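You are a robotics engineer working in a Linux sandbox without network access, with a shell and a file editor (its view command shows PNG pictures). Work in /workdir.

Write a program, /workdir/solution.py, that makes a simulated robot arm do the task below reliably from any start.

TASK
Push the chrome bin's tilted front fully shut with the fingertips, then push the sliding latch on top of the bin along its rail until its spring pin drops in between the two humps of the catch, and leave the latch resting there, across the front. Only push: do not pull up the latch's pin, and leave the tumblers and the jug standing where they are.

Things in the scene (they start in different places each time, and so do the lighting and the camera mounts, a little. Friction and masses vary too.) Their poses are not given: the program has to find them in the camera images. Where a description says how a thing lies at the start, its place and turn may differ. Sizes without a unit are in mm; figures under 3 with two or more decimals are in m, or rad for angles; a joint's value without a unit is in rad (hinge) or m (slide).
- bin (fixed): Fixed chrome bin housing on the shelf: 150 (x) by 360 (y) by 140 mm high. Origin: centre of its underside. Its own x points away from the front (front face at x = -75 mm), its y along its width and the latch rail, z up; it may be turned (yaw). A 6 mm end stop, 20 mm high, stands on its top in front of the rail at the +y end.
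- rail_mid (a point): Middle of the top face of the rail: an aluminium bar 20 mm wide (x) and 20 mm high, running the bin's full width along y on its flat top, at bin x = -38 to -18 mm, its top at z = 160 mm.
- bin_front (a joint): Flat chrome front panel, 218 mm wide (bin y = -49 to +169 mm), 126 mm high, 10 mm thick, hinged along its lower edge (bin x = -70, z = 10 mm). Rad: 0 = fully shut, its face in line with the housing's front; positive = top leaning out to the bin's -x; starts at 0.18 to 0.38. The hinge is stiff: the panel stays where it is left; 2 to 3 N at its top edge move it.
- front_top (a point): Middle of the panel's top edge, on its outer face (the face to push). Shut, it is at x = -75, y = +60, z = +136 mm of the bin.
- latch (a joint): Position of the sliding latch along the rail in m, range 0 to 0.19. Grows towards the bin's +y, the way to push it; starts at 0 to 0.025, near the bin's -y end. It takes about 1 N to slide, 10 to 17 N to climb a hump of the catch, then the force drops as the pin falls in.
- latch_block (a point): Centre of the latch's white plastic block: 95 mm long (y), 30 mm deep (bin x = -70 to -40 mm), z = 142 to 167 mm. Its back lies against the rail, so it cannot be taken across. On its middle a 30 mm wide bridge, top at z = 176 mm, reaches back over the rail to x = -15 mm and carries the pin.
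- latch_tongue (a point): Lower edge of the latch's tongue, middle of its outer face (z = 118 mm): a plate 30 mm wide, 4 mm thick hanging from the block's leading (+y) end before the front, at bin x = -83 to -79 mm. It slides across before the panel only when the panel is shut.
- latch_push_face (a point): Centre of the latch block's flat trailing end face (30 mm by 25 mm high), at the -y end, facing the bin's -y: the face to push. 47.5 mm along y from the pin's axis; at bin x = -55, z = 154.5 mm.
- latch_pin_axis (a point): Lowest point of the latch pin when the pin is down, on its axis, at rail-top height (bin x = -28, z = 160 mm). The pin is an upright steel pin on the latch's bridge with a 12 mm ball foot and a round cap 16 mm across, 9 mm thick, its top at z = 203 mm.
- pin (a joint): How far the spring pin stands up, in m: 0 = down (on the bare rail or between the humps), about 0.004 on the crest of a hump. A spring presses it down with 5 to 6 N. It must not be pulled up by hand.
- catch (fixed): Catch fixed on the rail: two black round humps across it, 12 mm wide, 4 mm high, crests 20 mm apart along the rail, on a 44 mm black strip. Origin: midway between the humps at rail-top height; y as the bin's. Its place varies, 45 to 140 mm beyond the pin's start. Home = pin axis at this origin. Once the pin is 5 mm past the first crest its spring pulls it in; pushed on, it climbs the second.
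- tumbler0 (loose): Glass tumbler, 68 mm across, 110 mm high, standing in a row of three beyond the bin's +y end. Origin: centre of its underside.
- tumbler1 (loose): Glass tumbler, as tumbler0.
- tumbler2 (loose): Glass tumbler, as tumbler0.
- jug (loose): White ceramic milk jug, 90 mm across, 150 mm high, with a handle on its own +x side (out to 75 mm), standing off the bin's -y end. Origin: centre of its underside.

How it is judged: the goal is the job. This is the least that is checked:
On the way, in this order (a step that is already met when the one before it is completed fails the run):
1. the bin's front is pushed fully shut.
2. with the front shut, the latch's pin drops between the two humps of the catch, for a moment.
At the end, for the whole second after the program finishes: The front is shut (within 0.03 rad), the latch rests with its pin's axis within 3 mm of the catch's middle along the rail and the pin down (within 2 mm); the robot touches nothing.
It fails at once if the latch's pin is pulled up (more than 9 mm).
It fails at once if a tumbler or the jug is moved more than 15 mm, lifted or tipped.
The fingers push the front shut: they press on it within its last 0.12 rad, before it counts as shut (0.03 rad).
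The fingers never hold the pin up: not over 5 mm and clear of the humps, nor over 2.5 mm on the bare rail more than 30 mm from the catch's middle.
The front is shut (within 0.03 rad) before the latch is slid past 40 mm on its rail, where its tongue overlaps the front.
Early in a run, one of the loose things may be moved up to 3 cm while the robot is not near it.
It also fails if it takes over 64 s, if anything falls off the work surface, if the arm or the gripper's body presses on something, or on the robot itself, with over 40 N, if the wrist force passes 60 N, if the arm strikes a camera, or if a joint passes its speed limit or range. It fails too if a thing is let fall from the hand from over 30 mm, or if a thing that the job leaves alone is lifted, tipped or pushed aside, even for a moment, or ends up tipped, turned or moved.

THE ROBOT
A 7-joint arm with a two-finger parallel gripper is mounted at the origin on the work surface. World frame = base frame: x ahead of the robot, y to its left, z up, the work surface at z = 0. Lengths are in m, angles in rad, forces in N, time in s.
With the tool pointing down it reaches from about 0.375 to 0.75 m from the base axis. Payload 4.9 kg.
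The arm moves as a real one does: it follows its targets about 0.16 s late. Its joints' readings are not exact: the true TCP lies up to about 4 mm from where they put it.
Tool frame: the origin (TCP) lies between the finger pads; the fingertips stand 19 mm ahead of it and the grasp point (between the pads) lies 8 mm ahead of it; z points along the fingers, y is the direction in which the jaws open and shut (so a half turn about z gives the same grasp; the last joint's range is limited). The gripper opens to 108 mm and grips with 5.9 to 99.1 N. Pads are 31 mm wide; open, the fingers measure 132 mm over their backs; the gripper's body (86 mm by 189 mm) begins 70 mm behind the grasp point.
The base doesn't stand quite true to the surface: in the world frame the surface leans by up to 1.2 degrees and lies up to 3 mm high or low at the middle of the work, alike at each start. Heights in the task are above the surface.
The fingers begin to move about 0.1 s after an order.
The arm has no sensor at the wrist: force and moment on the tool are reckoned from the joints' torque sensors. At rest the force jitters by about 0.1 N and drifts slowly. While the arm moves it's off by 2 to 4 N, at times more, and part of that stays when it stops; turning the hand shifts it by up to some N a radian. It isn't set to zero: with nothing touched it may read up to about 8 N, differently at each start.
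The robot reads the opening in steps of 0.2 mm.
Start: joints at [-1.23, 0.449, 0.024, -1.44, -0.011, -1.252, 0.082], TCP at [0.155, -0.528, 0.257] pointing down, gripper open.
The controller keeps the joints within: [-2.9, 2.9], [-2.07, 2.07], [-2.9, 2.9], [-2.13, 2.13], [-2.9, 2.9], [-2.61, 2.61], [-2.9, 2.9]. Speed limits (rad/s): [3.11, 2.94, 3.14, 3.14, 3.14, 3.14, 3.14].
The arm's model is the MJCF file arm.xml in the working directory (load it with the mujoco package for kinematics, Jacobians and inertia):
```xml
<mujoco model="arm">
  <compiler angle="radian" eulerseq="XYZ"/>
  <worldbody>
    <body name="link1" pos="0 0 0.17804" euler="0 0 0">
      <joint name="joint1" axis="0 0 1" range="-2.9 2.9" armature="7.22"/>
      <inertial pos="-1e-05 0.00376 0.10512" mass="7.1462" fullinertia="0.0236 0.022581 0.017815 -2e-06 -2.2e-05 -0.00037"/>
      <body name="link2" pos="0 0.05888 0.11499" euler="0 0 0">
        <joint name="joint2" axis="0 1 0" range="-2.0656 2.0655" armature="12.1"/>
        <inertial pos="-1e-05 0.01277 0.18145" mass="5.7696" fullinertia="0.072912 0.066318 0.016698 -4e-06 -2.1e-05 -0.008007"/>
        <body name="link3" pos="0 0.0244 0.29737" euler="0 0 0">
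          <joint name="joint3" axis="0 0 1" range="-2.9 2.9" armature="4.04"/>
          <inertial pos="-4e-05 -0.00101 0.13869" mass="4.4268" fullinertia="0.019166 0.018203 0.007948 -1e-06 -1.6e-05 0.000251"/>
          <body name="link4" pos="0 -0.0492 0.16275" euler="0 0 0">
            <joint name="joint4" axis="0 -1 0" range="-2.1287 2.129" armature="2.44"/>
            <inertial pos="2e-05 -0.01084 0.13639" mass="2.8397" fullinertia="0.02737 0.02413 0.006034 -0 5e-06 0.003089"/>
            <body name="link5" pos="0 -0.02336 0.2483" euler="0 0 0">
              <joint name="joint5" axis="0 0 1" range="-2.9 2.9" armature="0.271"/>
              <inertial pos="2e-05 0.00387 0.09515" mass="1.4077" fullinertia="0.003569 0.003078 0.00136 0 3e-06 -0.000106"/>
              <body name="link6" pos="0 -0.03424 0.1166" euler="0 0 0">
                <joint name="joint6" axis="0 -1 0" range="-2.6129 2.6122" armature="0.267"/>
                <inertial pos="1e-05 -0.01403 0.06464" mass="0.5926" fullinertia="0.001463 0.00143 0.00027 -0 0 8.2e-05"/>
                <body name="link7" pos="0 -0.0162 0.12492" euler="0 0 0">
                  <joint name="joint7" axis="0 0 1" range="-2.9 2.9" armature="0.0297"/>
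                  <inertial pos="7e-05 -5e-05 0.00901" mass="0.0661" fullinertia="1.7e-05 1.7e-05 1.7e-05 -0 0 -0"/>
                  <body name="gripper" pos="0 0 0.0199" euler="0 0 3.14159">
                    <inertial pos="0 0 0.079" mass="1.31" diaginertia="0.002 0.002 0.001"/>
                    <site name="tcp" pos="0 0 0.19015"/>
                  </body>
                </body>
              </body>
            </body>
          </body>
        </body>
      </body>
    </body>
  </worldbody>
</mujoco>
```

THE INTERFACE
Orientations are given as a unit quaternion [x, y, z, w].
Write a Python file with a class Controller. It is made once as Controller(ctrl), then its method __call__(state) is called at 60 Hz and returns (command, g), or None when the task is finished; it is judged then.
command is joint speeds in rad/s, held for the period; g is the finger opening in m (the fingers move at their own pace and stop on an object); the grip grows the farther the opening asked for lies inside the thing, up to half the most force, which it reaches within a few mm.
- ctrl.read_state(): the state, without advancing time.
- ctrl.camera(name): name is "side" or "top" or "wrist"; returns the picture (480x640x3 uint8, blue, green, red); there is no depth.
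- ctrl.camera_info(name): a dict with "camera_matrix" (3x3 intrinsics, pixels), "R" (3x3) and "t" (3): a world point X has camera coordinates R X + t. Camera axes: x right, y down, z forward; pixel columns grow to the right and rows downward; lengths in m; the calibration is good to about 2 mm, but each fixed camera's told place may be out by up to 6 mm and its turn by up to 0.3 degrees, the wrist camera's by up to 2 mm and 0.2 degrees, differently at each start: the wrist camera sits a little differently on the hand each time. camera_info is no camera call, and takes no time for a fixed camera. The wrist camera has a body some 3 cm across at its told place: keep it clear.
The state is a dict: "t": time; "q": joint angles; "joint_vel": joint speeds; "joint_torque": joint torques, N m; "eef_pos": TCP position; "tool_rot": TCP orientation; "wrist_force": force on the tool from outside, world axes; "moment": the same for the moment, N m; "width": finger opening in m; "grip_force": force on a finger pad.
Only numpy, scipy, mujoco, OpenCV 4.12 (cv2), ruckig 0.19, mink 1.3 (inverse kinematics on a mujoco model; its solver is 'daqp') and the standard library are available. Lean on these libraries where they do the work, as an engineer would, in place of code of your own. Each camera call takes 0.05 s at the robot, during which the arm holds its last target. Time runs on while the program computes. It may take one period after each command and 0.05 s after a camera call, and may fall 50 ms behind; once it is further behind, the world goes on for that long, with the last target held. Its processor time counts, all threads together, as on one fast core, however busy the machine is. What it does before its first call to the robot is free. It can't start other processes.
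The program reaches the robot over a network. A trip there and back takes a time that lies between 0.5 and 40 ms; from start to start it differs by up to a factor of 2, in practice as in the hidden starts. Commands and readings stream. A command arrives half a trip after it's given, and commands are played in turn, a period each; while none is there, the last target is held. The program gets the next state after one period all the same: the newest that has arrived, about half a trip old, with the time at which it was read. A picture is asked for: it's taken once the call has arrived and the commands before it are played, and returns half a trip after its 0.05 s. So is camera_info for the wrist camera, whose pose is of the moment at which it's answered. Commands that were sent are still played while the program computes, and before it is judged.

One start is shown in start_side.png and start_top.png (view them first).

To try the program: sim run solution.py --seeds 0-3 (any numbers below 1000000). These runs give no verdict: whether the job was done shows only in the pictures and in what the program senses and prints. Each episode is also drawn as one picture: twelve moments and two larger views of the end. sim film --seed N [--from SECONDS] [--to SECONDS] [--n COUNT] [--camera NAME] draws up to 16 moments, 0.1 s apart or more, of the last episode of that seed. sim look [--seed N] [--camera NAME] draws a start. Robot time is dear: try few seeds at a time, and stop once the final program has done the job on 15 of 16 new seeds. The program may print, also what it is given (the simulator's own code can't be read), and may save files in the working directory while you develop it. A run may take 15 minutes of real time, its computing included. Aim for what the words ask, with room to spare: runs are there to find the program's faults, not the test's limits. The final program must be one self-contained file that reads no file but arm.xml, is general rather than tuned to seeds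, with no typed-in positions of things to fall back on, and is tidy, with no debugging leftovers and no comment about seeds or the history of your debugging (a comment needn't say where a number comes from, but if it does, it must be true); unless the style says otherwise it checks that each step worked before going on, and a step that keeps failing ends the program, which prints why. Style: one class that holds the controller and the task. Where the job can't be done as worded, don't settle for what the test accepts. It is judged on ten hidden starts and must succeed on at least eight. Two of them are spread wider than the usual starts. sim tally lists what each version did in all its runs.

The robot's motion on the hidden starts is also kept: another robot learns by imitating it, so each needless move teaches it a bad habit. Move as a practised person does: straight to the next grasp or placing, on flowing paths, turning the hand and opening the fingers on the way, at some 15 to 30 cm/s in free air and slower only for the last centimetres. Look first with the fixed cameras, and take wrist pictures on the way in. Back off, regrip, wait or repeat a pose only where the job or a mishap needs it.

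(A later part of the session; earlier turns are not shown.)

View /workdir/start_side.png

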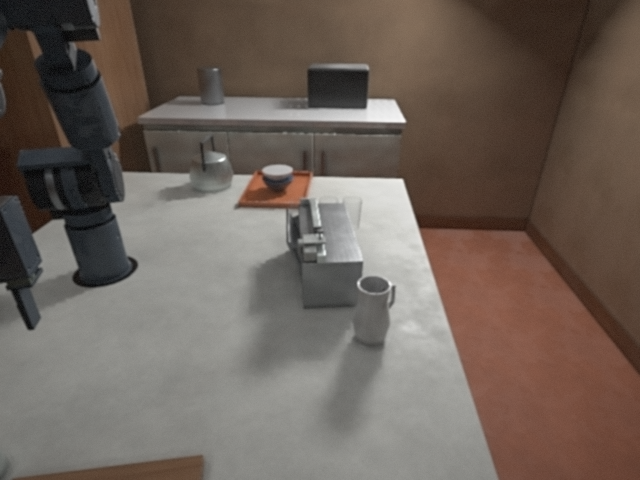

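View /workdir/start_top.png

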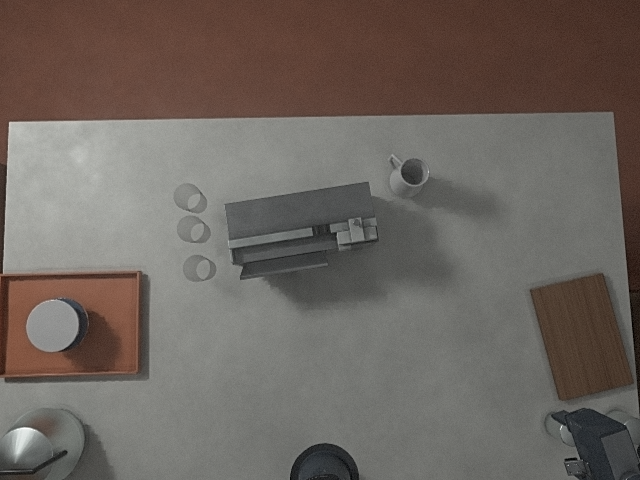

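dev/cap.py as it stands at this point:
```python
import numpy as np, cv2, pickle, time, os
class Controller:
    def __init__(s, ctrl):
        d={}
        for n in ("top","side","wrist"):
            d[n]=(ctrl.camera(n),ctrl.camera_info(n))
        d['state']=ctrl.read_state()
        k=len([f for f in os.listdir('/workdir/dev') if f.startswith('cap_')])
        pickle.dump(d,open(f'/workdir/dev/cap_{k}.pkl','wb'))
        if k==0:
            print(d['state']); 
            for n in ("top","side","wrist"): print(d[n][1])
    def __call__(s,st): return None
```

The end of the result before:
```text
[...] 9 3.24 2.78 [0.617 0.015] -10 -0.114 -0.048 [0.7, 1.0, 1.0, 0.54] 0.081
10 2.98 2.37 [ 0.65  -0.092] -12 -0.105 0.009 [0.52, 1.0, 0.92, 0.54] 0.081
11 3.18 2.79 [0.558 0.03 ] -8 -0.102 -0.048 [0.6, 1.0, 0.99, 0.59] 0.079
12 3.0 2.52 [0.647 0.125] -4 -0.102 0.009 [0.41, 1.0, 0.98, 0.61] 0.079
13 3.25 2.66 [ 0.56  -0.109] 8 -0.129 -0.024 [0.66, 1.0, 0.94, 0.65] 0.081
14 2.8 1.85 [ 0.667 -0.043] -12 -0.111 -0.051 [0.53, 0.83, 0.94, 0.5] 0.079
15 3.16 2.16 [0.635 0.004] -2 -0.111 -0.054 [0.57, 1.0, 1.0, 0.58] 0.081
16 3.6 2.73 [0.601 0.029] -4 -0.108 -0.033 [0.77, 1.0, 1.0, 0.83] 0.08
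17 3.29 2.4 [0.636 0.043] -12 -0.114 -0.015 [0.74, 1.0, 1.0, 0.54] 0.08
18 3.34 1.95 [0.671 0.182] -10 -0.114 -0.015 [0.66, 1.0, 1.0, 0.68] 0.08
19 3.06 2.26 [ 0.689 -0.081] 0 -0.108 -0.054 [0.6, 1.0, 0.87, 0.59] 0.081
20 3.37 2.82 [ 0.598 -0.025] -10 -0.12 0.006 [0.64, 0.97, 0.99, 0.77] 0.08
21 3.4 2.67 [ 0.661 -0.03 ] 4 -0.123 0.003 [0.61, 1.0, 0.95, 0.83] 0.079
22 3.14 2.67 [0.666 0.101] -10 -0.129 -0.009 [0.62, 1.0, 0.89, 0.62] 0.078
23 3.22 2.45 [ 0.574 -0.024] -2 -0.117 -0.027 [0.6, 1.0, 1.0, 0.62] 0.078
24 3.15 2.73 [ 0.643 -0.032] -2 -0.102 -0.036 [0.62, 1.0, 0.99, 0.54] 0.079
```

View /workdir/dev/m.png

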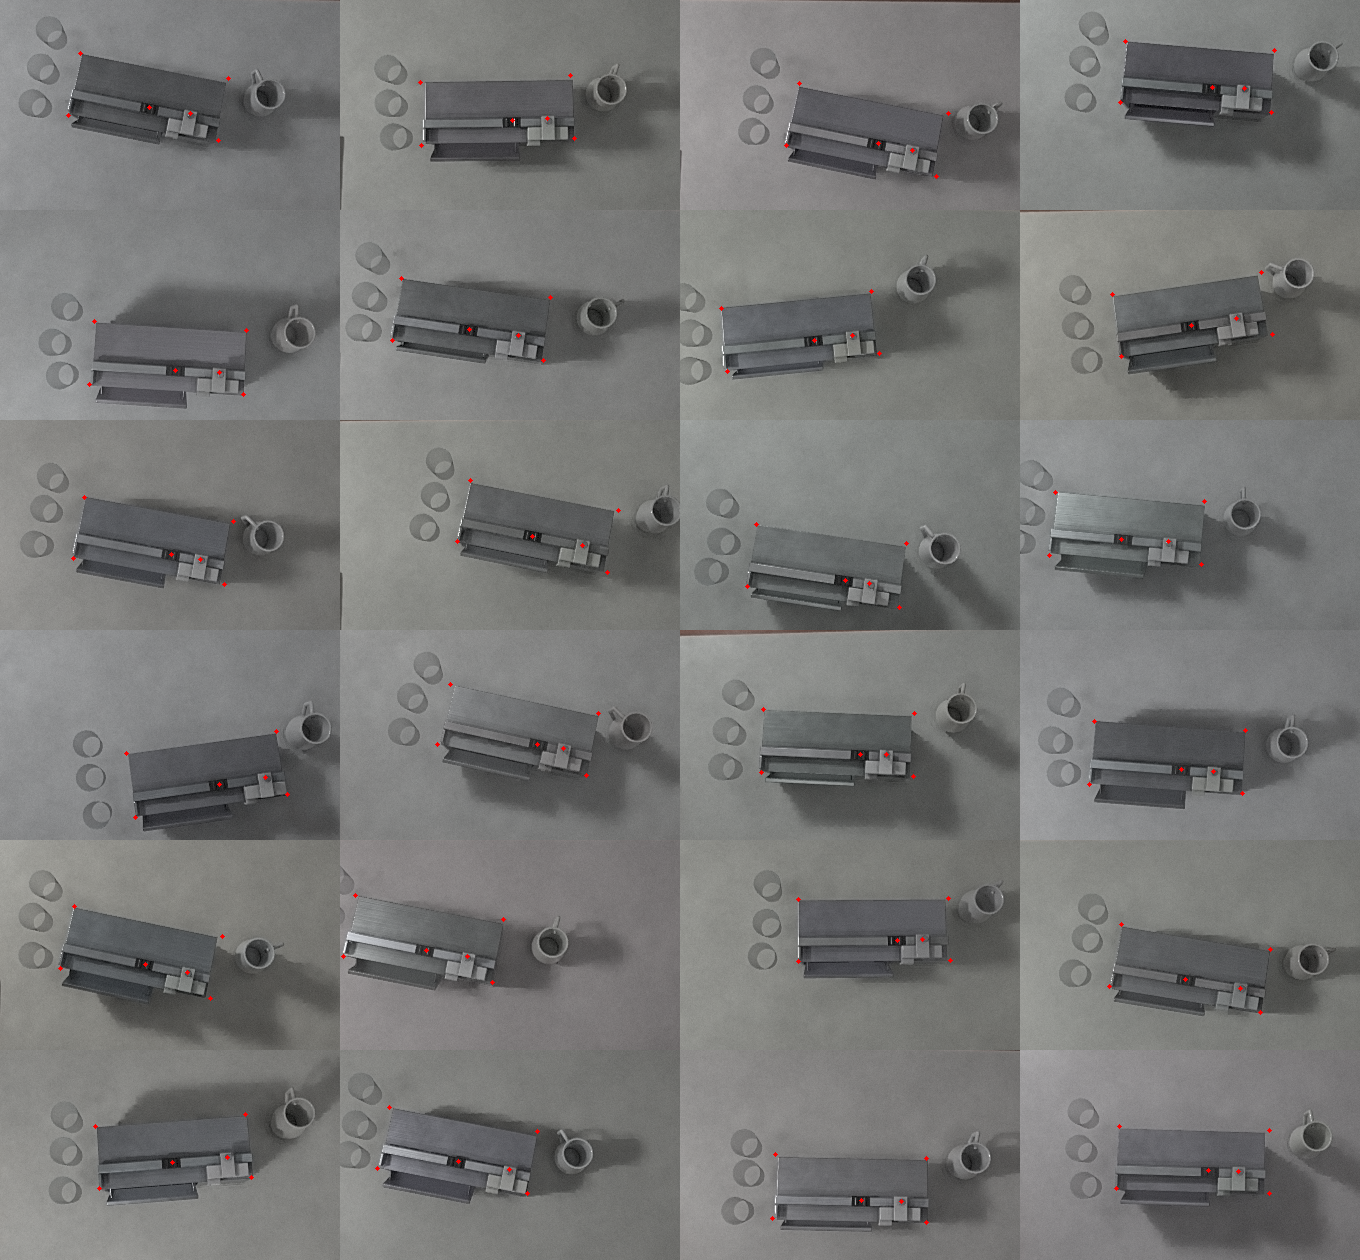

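```bash
cd /workdir; cat > dev/explore.py <<'E'
import numpy as np, cv2, pickle, time, mujoco, mink, os, ruckig
from scipy.spatial.transform import Rotation as Ro
E
sed -n '2,/return best/p' dev/coarse.py >> dev/explore.py; cat >> dev/explore.py <<'E'
DT=1/60
class Controller:
    def __init__(s, ctrl):
        s.c=ctrl
        s.m=mujoco.MjModel.from_xml_path('arm.xml'); s.cfg=mink.Configuration(s.m)
        s.ft=mink.FrameTask('tcp','site',1.0,0.5); s.pt=mink.PostureTask(s.m,cost=[0,0,1e-2,0,0,0,0]); s.pt.set_target(np.zeros(7))
        s.lim=[mink.ConfigurationLimit(s.m)]
        s.st=ctrl.read_state(); s.cfg.update(s.st['q']); s.log=[]; s.pics=[]
        R=Ro.from_quat(s.st['tool_rot']).as_matrix()
        s.pose=np.r_[s.st['eef_pos'],np.arctan2(R[1,0],R[0,0])]
        s.gen=s.run()
    def __call__(s,st):
        s.st=st
        if next(s.gen,'end')=='end':
            k=len([f for f in os.listdir('/workdir/dev') if f.startswith('ex_')])
            pickle.dump((s.log,s.pics),open(f'/workdir/dev/ex_{k}.pkl','wb')); return None
        R=Ro.from_euler('xz',[np.pi,s.pose[3]]).as_matrix()
        s.ft.set_target(mink.SE3.from_rotation_and_translation(mink.SO3.from_matrix(R),s.pose[:3]))
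        v=mink.solve_ik(s.cfg,[s.ft,s.pt],DT,'daqp',damping=1e-4,limits=s.lim); v=np.clip(v,-2,2)
        s.cfg.integrate_inplace(v,DT); s.log.append((st,s.pose.copy(),s.cfg.q.copy()))
        return v,0.0
    def pic(s,n):
        t0=s.st; im=s.c.camera(n); s1=s.c.read_state(); info=s.c.camera_info(n); s2=s.c.read_state()
        s.pics.append((n,im,info,t0,s1,s2)); print(n,t0['t'],s1['t'],s2['t']); return im,info
    def go(s,p,T,snaps=()):
        a=s.pose.copy(); N=int(T*60)
        for i in range(1,N+1):
            u=i/N; s.pose=a+(p-a)*(10*u**3-15*u**4+6*u**5)
            if i in [int(f*N) for f in snaps]: s.pic('wrist')
            yield
    def wait(s,T):
        for _ in range(int(T*60)): yield
    def run(s):
        s.pic('wrist'); im,info=s.pic('top'); m,p,yaw,l,ca,*_=coarse(im,info); print(m,p,yaw,l,ca)
        c,n=np.cos(yaw),np.sin(yaw)
        W=lambda x,y,z:np.array([p[0]+c*x-n*y,p[1]+n*x+c*y,z+.019,yaw])
        yield from s.go(W(-.16,0.0,.23),3.5,(.6,.7,.8))
        yield from s.wait(.6); s.pic('wrist')
        yield from s.go(W(-.165,.04,.115),1.2,(.5,))
        yield from s.wait(.6); s.pic('wrist'); s.pic('side')
        yield from s.go(W(-.165,.04,.19),1.)
        yield from s.go(W(-.10,-.215,.19),2,(.5,.7))
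        yield from s.go(W(-.062,-.215,.16),1)
        yield from s.wait(.6); s.pic('wrist'); s.pic('side'); s.pic('top')
        yield from s.go(W(-.062,-.215,.185),.7)
        yield from s.go(W(-.10,-.11,.185),1)
        yield from s.wait(.6); s.pic('wrist')
E
sim run dev/explore.py --seeds 13; python - <<'E'
import pickle,cv2,numpy as np
log,pics=pickle.load(open('/workdir/dev/ex_0.pkl','rb'))
ims=[p[1] for p in pics[2:]]
while len(ims)%3: ims.append(ims[0]*0)
cv2.imwrite('/workdir/dev/m.png',np.vstack([np.hstack(ims[i:i+3]) for i in range(0,len(ims),3)]))
np.set_printoptions(precision=2,suppress=True,linewidth=200)
for st,p,q in log[::20]: print(round(st['t'],2),(p[:3]-st['eef_pos'])*1e3,st['wrist_force'],st['width'],q)
E
```

View /workdir/dev/m.png

```text
seed 13: ran (15.29 s, 0.14 s of it while the program computed)
  peaks (forces smoothed over 0.04 s; joint_speed as a share of its limit): {'wrist_N': 2.7, 'joint_speed': 0.35}
  printed:
    wrist 0.0 0.0583 0.0667
    top 0.0 0.1333 0.1333
    3.3842666149139404 [0.64378367 0.13808926] -0.10471975511965978 -0.10200000000000001 0.009000000000000001
    wrist 2.3083 2.375 2.3833
    wrist 2.7333 2.7917 2.8083
    wrist 3.1583 3.225 3.2333
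    wrist 4.55 4.6083 4.6167
    wrist 5.2 5.2667 5.275
    wrist 6.4917 6.5583 6.5667
    side 6.4917 6.6333 6.6333
    wrist 8.6167 8.6833 8.6917
    wrist 9.0917 9.15 9.1583
    wrist 11.375 11.4417 11.45
    side 11.375 11.5083 11.5083
    top 11.375 11.5667 11.5667
    wrist 13.8667 13.9333 13.9417
seed 13 drawn, picture: /workdir/pics/film_3_13.png
1 run
0.0 [ 0.  0. -0.] [-1.88  2.85  0.53] 0.107415 [-1.22  0.45  0.02 -1.44 -0.01 -1.25  0.08]
0.56 [ 2.61  5.17 -0.76] [-1.38  3.41  1.74] 0.083545 [-1.21  0.44  0.   -1.45 -0.   -1.25  0.07]
0.89 [ 9.5  19.43  0.04] [-1.    2.51  1.35] 0.039494 [-1.16  0.39  0.   -1.53 -0.   -1.22  0.07]
1.23 [18.35 37.42 -0.59] [-1.13  2.04 -0.43] 0.001085 [-1.04  0.29  0.   -1.68 -0.   -1.17  0.07]
1.56 [25.43 52.87 -1.04] [-1.06  2.71  0.98] 0.000434 [-0.83  0.18  0.01 -1.84 -0.   -1.13  0.12]
1.89 [29.17 61.66 -1.46] [-1.48  1.77  0.74] 0.000434 [-0.51  0.09  0.01 -1.94 -0.   -1.11  0.25]
2.23 [29.06 61.88 -1.71] [-0.27  1.71  1.05] 0.000434 [-0.15  0.1   0.02 -1.93 -0.   -1.11  0.39]
2.63 [25.09 51.69 -1.76] [-0.38  0.61  2.35] 0.000434 [ 0.12  0.19  0.01 -1.83 -0.   -1.12  0.48]
3.04 [18.11 35.84 -1.52] [-0.81  1.08  2.07] 0.000434 [ 0.29  0.29  0.01 -1.7  -0.   -1.15  0.5 ]
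3.45 [ 9.33 18.64 -0.98] [0.74 0.96 1.48] 0.000434 [ 0.36  0.35  0.   -1.61 -0.   -1.18  0.5 ]
3.78 [2.3  4.88 0.15] [0.85 1.92 1.  ] 0.000434 [ 0.39  0.38  0.   -1.58 -0.   -1.19  0.49]
4.12 [-0.01  0.55 -0.22] [0.01 1.47 0.66] 0.000434 [ 0.39  0.38  0.   -1.58 -0.   -1.19  0.49]
4.45 [-0.06  0.17 -0.1 ] [0.26 1.38 1.05] 0.000434 [ 0.39  0.38  0.   -1.58 -0.   -1.19  0.49]
4.85 [-0.23  2.38 -7.11] [0.37 1.84 1.56] 0.000434 [ 0.39  0.38  0.   -1.59 -0.   -1.17  0.5 ]
5.18 [ -0.52   9.69 -27.73] [0.6  2.37 2.52] 0.000434 [ 0.42  0.44  0.   -1.65 -0.   -1.05  0.53]
5.59 [ -0.53   7.87 -22.81] [0.72 1.57 2.15] 0.000434 [ 0.45  0.51  0.   -1.69 -0.   -0.94  0.56]
5.92 [ 0.13  0.79 -1.79] [-0.29  3.45  1.51] 0.000434 [ 0.46  0.53  0.   -1.7  -0.   -0.92  0.56]
6.26 [-0.31  0.06 -0.58] [-0.63  3.63  2.24] 0.000434 [ 0.46  0.53  0.   -1.7  -0.   -0.92  0.56]
6.73 [-0.06  0.03  0.93] [-0.1   3.57  2.19] 0.000434 [ 0.46  0.52  0.   -1.7  -0.   -0.92  0.56]
7.07 [ 0.57  0.32 20.31] [2.02 2.19 0.37] 0.000434 [ 0.46  0.49  0.   -1.67 -0.   -0.99  0.56]
7.4 [-0.37 -0.12 16.57] [0.78 2.03 0.69] 0.000434 [ 0.46  0.44  0.   -1.61 -0.   -1.09  0.56]
7.73 [-0.04 -0.51  0.79] [1.24 2.28 0.73] 0.000434 [ 0.46  0.44 -0.   -1.6   0.   -1.1   0.56]
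8.07 [  2.14 -14.81   0.01] [0.21 2.98 1.41] 0.000434 [ 0.42  0.43 -0.   -1.62  0.   -1.09  0.53]
8.4 [  4.7  -33.31  -0.11] [1.2  3.35 1.09] 0.000434 [ 0.31  0.41 -0.   -1.64  0.   -1.08  0.41]
8.81 [  4.65 -31.91  -0.27] [-0.21  3.08  0.96] 0.000434 [ 0.15  0.41 -0.   -1.65  0.   -1.08  0.25]
9.21 [  3.13 -19.    -0.6 ] [-0.07  0.85 -0.53] 0.000434 [ 0.02  0.43 -0.   -1.62  0.   -1.09  0.12]
9.54 [  1.68 -12.01  -0.08] [0.83 1.18 0.8 ] 0.000434 [-0.04  0.44 -0.   -1.59  0.   -1.1   0.06]
9.88 [ 0.55 -0.77 -0.42] [1.6  2.61 2.16] 0.000434 [-0.05  0.45  0.   -1.59 -0.   -1.1   0.06]
10.21 [ 9.69 -1.29 -8.17] [0.44 2.5  1.95] 0.000434 [-0.05  0.49  0.   -1.56 -0.   -1.09  0.05]
10.54 [ 8.7  -0.91 -6.34] [-0.33  1.87  1.64] 0.000434 [-0.05  0.54  0.   -1.52 -0.   -1.08  0.05]
10.88 [ 0.41 -0.23 -0.11] [0.83 2.28 0.47] 0.000434 [-0.05  0.55  0.   -1.51 -0.   -1.08  0.05]
11.21 [-0.07  0.27 -0.4 ] [0.77 2.75 0.6 ] 0.000434 [-0.05  0.55  0.   -1.51 -0.   -1.08  0.05]
11.73 [-0.08  0.19  2.82] [0.48 2.86 0.36] 0.000434 [-0.05  0.55  0.   -1.51 -0.   -1.09  0.05]
12.07 [-0.07  0.2   9.99] [ 1.16  1.71 -0.99] 0.000434 [-0.05  0.53  0.   -1.48 -0.   -1.13  0.05]
12.4 [-0.85  2.93  0.22] [0.16 2.97 0.44] 0.000434 [-0.05  0.52 -0.   -1.48  0.   -1.14  0.06]
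12.73 [-7.37 30.34  0.21] [0.85 1.37 0.26] 0.000434 [ 0.04  0.49  0.   -1.53 -0.   -1.12  0.14]
13.07 [-5.43 21.31 -0.59] [0.81 1.51 2.34] 0.000434 [ 0.14  0.47  0.   -1.57 -0.   -1.1   0.24]
13.4 [-0.26  0.57 -0.08] [1.22 0.28 1.69] 0.000434 [ 0.15  0.47  0.   -1.57 -0.   -1.1   0.25]
13.73 [-0.08  0.56  0.1 ] [1.08 0.38 1.97] 0.000434 [ 0.15  0.47  0.   -1.57 -0.   -1.1   0.25]
```

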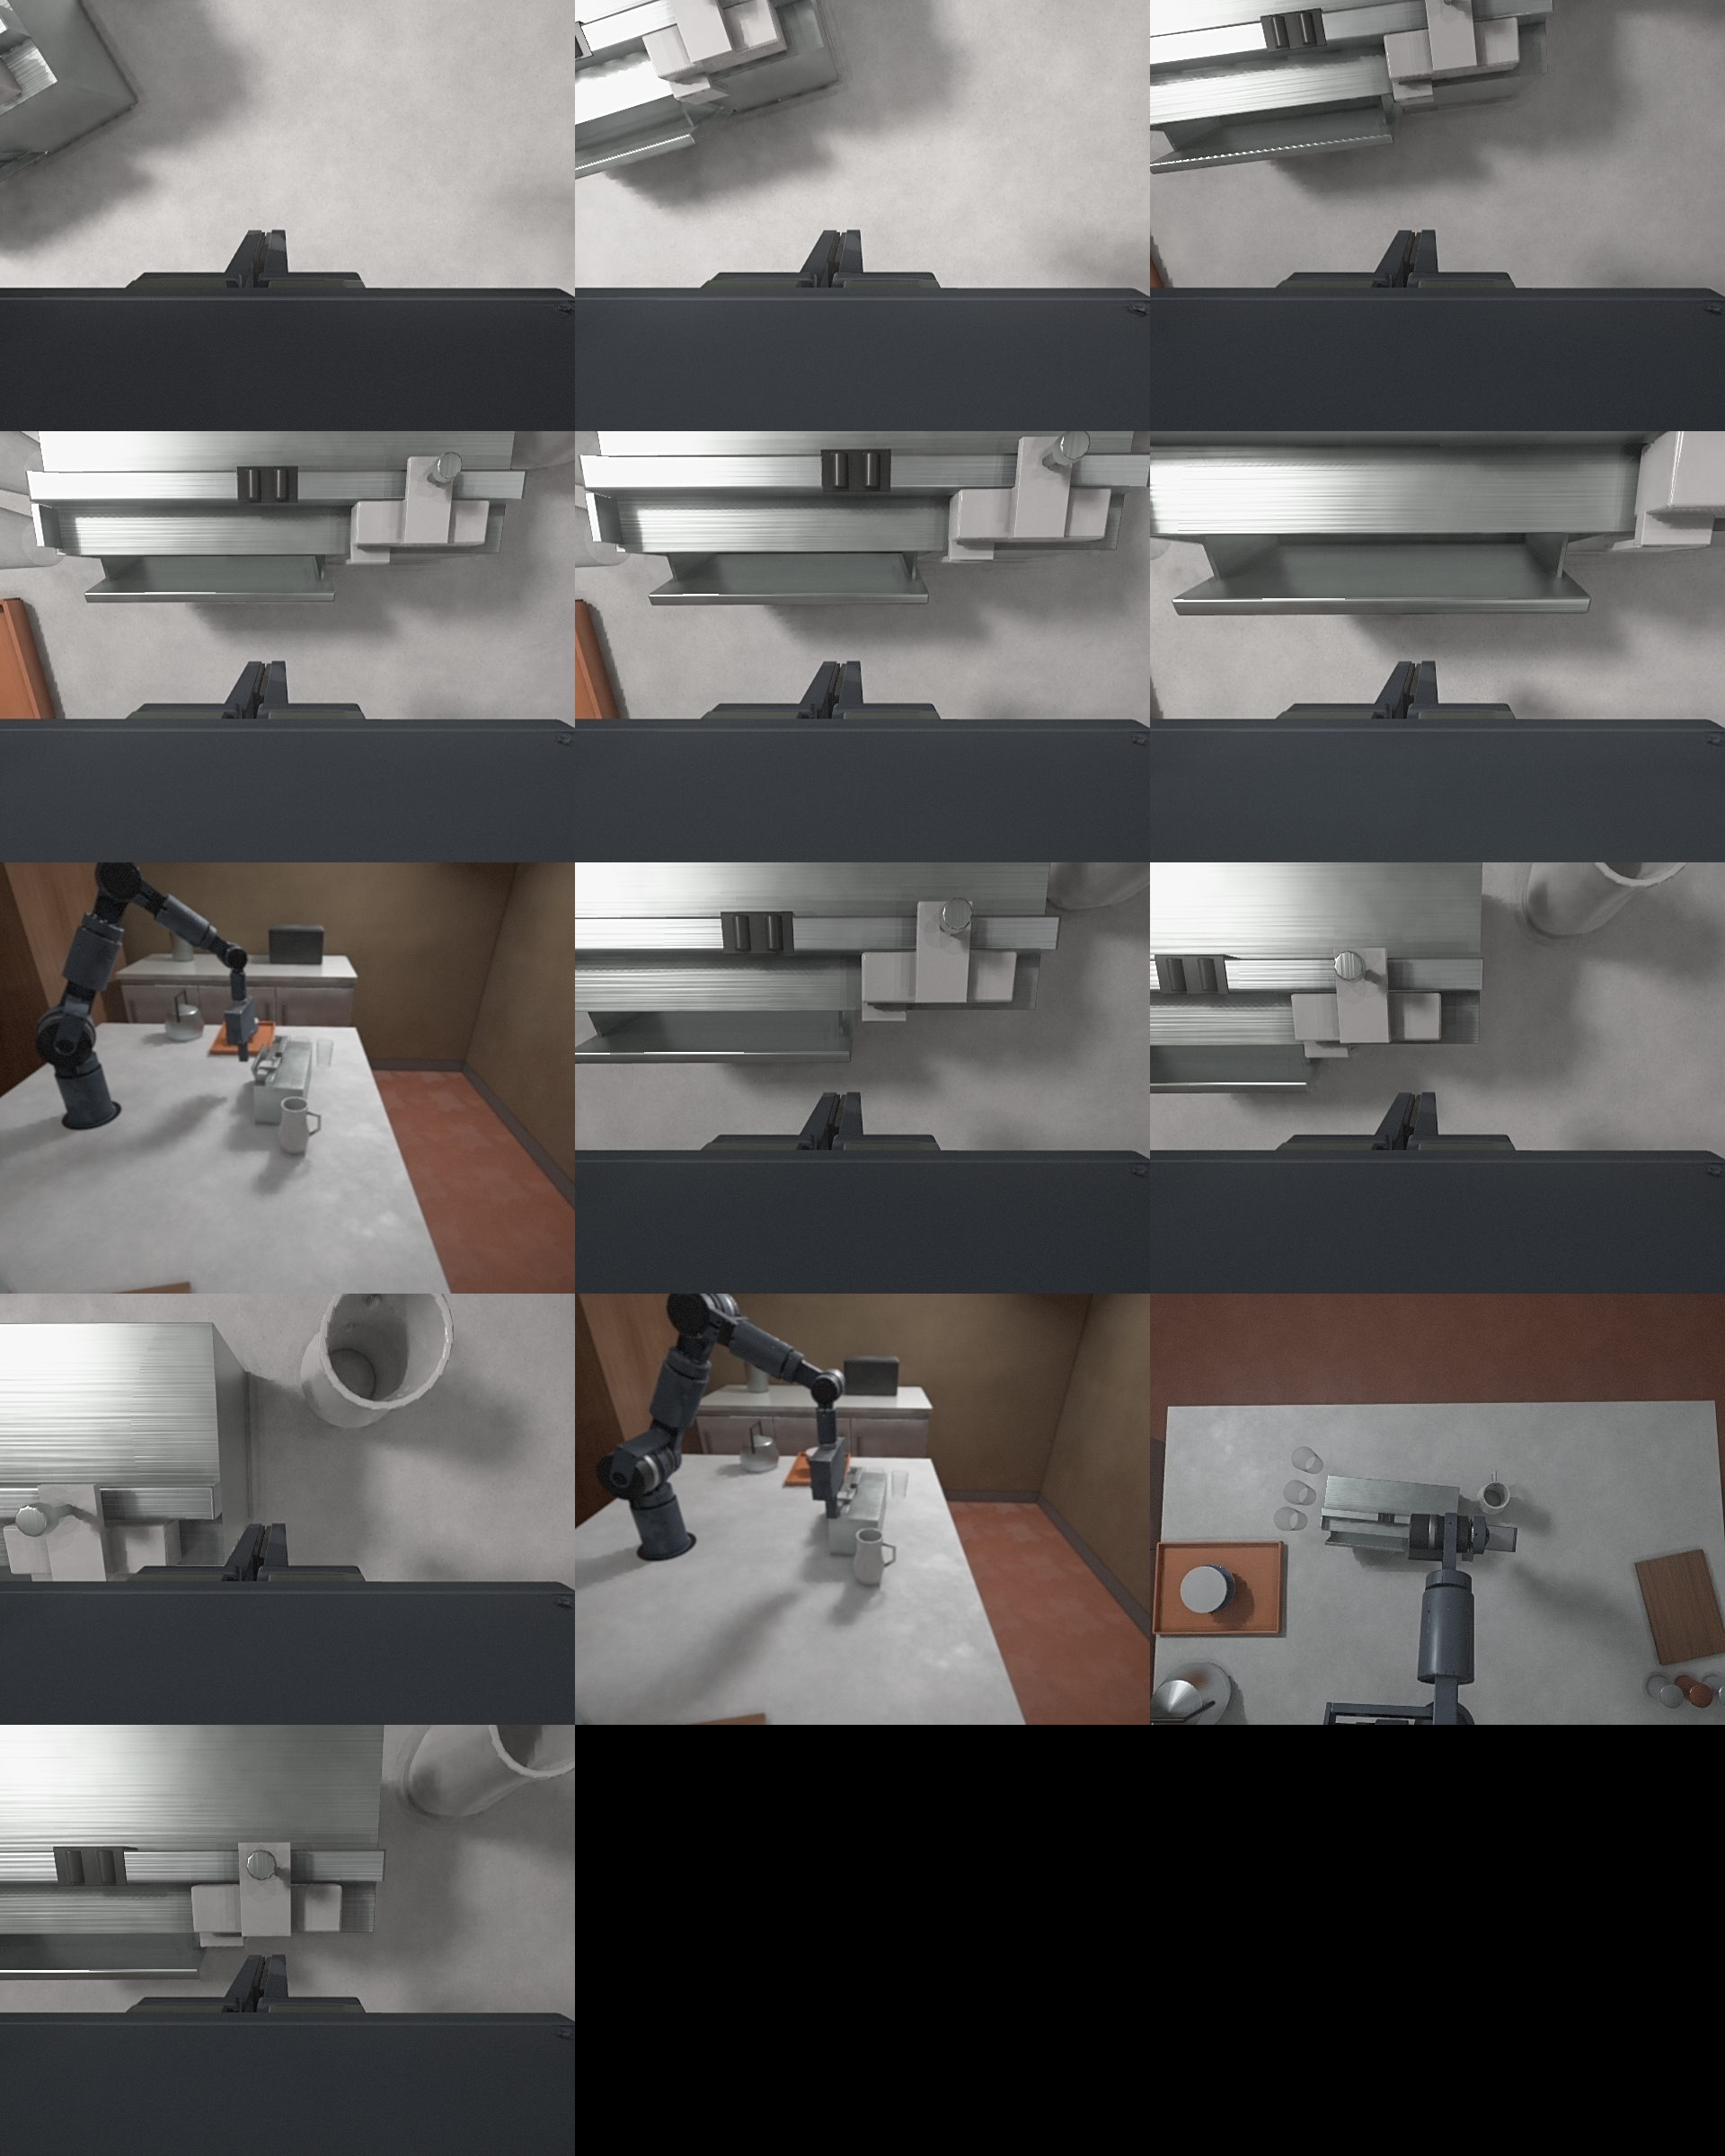

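```bash
cd /workdir; cat > dev/fit.py <<'E'
import numpy as np, cv2, pickle, time
from scipy.spatial.transform import Rotation as Ro
from scipy.ndimage import map_coordinates
MM=1e-3
def model(p):
    a,l,c=p[6],p[7]/MM,p[8]/MM
    def pan(dx,y): return (-70+dx*np.cos(a)-126*np.sin(a),y,10+dx*np.sin(a)+126*np.cos(a))
    E=[((75,-180,140),(75,180,140)),((-75,-180,140),(-75,180,140)),((-75,-180,140),(75,-180,140)),((-18,180,140),(75,180,140)),
       ((-38,-180,160),(-38,180,160)),((-18,-180,160),(-18,180,160)),((-38,-180,160),(-18,-180,160)),((-38,180,160),(-18,180,160)),
       ((-38,c-22,160),(-18,c-22,160)),((-38,c+22,160),(-18,c+22,160)),
       ((-70,l-47.5,167),(-70,l+47.5,167)),((-40,l-47.5,167),(-40,l+47.5,167)),((-70,l-47.5,167),(-40,l-47.5,167)),((-70,l+47.5,167),(-40,l+47.5,167)),
       ((-70,l-15,176),(-15,l-15,176)),((-70,l+15,176),(-15,l+15,176)),((-15,l-15,176),(-15,l+15,176)),((-70,l-15,176),(-70,l+15,176)),
       (pan(-5,-49),pan(-5,169)),(pan(5,-49),pan(5,169)),(pan(-5,-49),pan(5,-49)),(pan(-5,169),pan(5,169))]
    return Ro.from_euler('xyz',p[3:6]).apply(np.array(E).reshape(-1,3)*MM).reshape(-1,2,3)+p[:3]
def draw(im,info,p,sc=3):
    P=info['camera_matrix']@np.c_[info['R'],info['t']]
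    o=cv2.resize(im,None,fx=sc,fy=sc,interpolation=cv2.INTER_CUBIC)
    for e in model(p):
        for s in np.linspace(0,1,int(np.linalg.norm(e[1]-e[0])/.004)+2):
            u=P@np.r_[e[0]+s*(e[1]-e[0]),1]; u=(u[:2]/u[2]+.5)*sc-.5
            cv2.circle(o,(int(round(u[0])),int(round(u[1]))),1,(0,0,255),-1)
    return o
if __name__=='__main__':
    log,pics=pickle.load(open('/workdir/dev/ex_0.pkl','rb'))
    p=np.array([0.64378367,0.13808926,0,0,0,-.1047,.3,-.102,.009])
    cv2.imwrite('dev/a.png',draw(pics[5][1],pics[5][2],p)[:700])
    cv2.imwrite('dev/b.png',np.vstack([cv2.resize(pics[9][1][:330],None,fx=3,fy=3,interpolation=cv2.INTER_CUBIC),cv2.resize(pics[-1][1][100:330],None,fx=3,fy=3,interpolation=cv2.INTER_CUBIC)]))
E
python dev/fit.py
```

View /workdir/dev/a.png

View /workdir/dev/b.png

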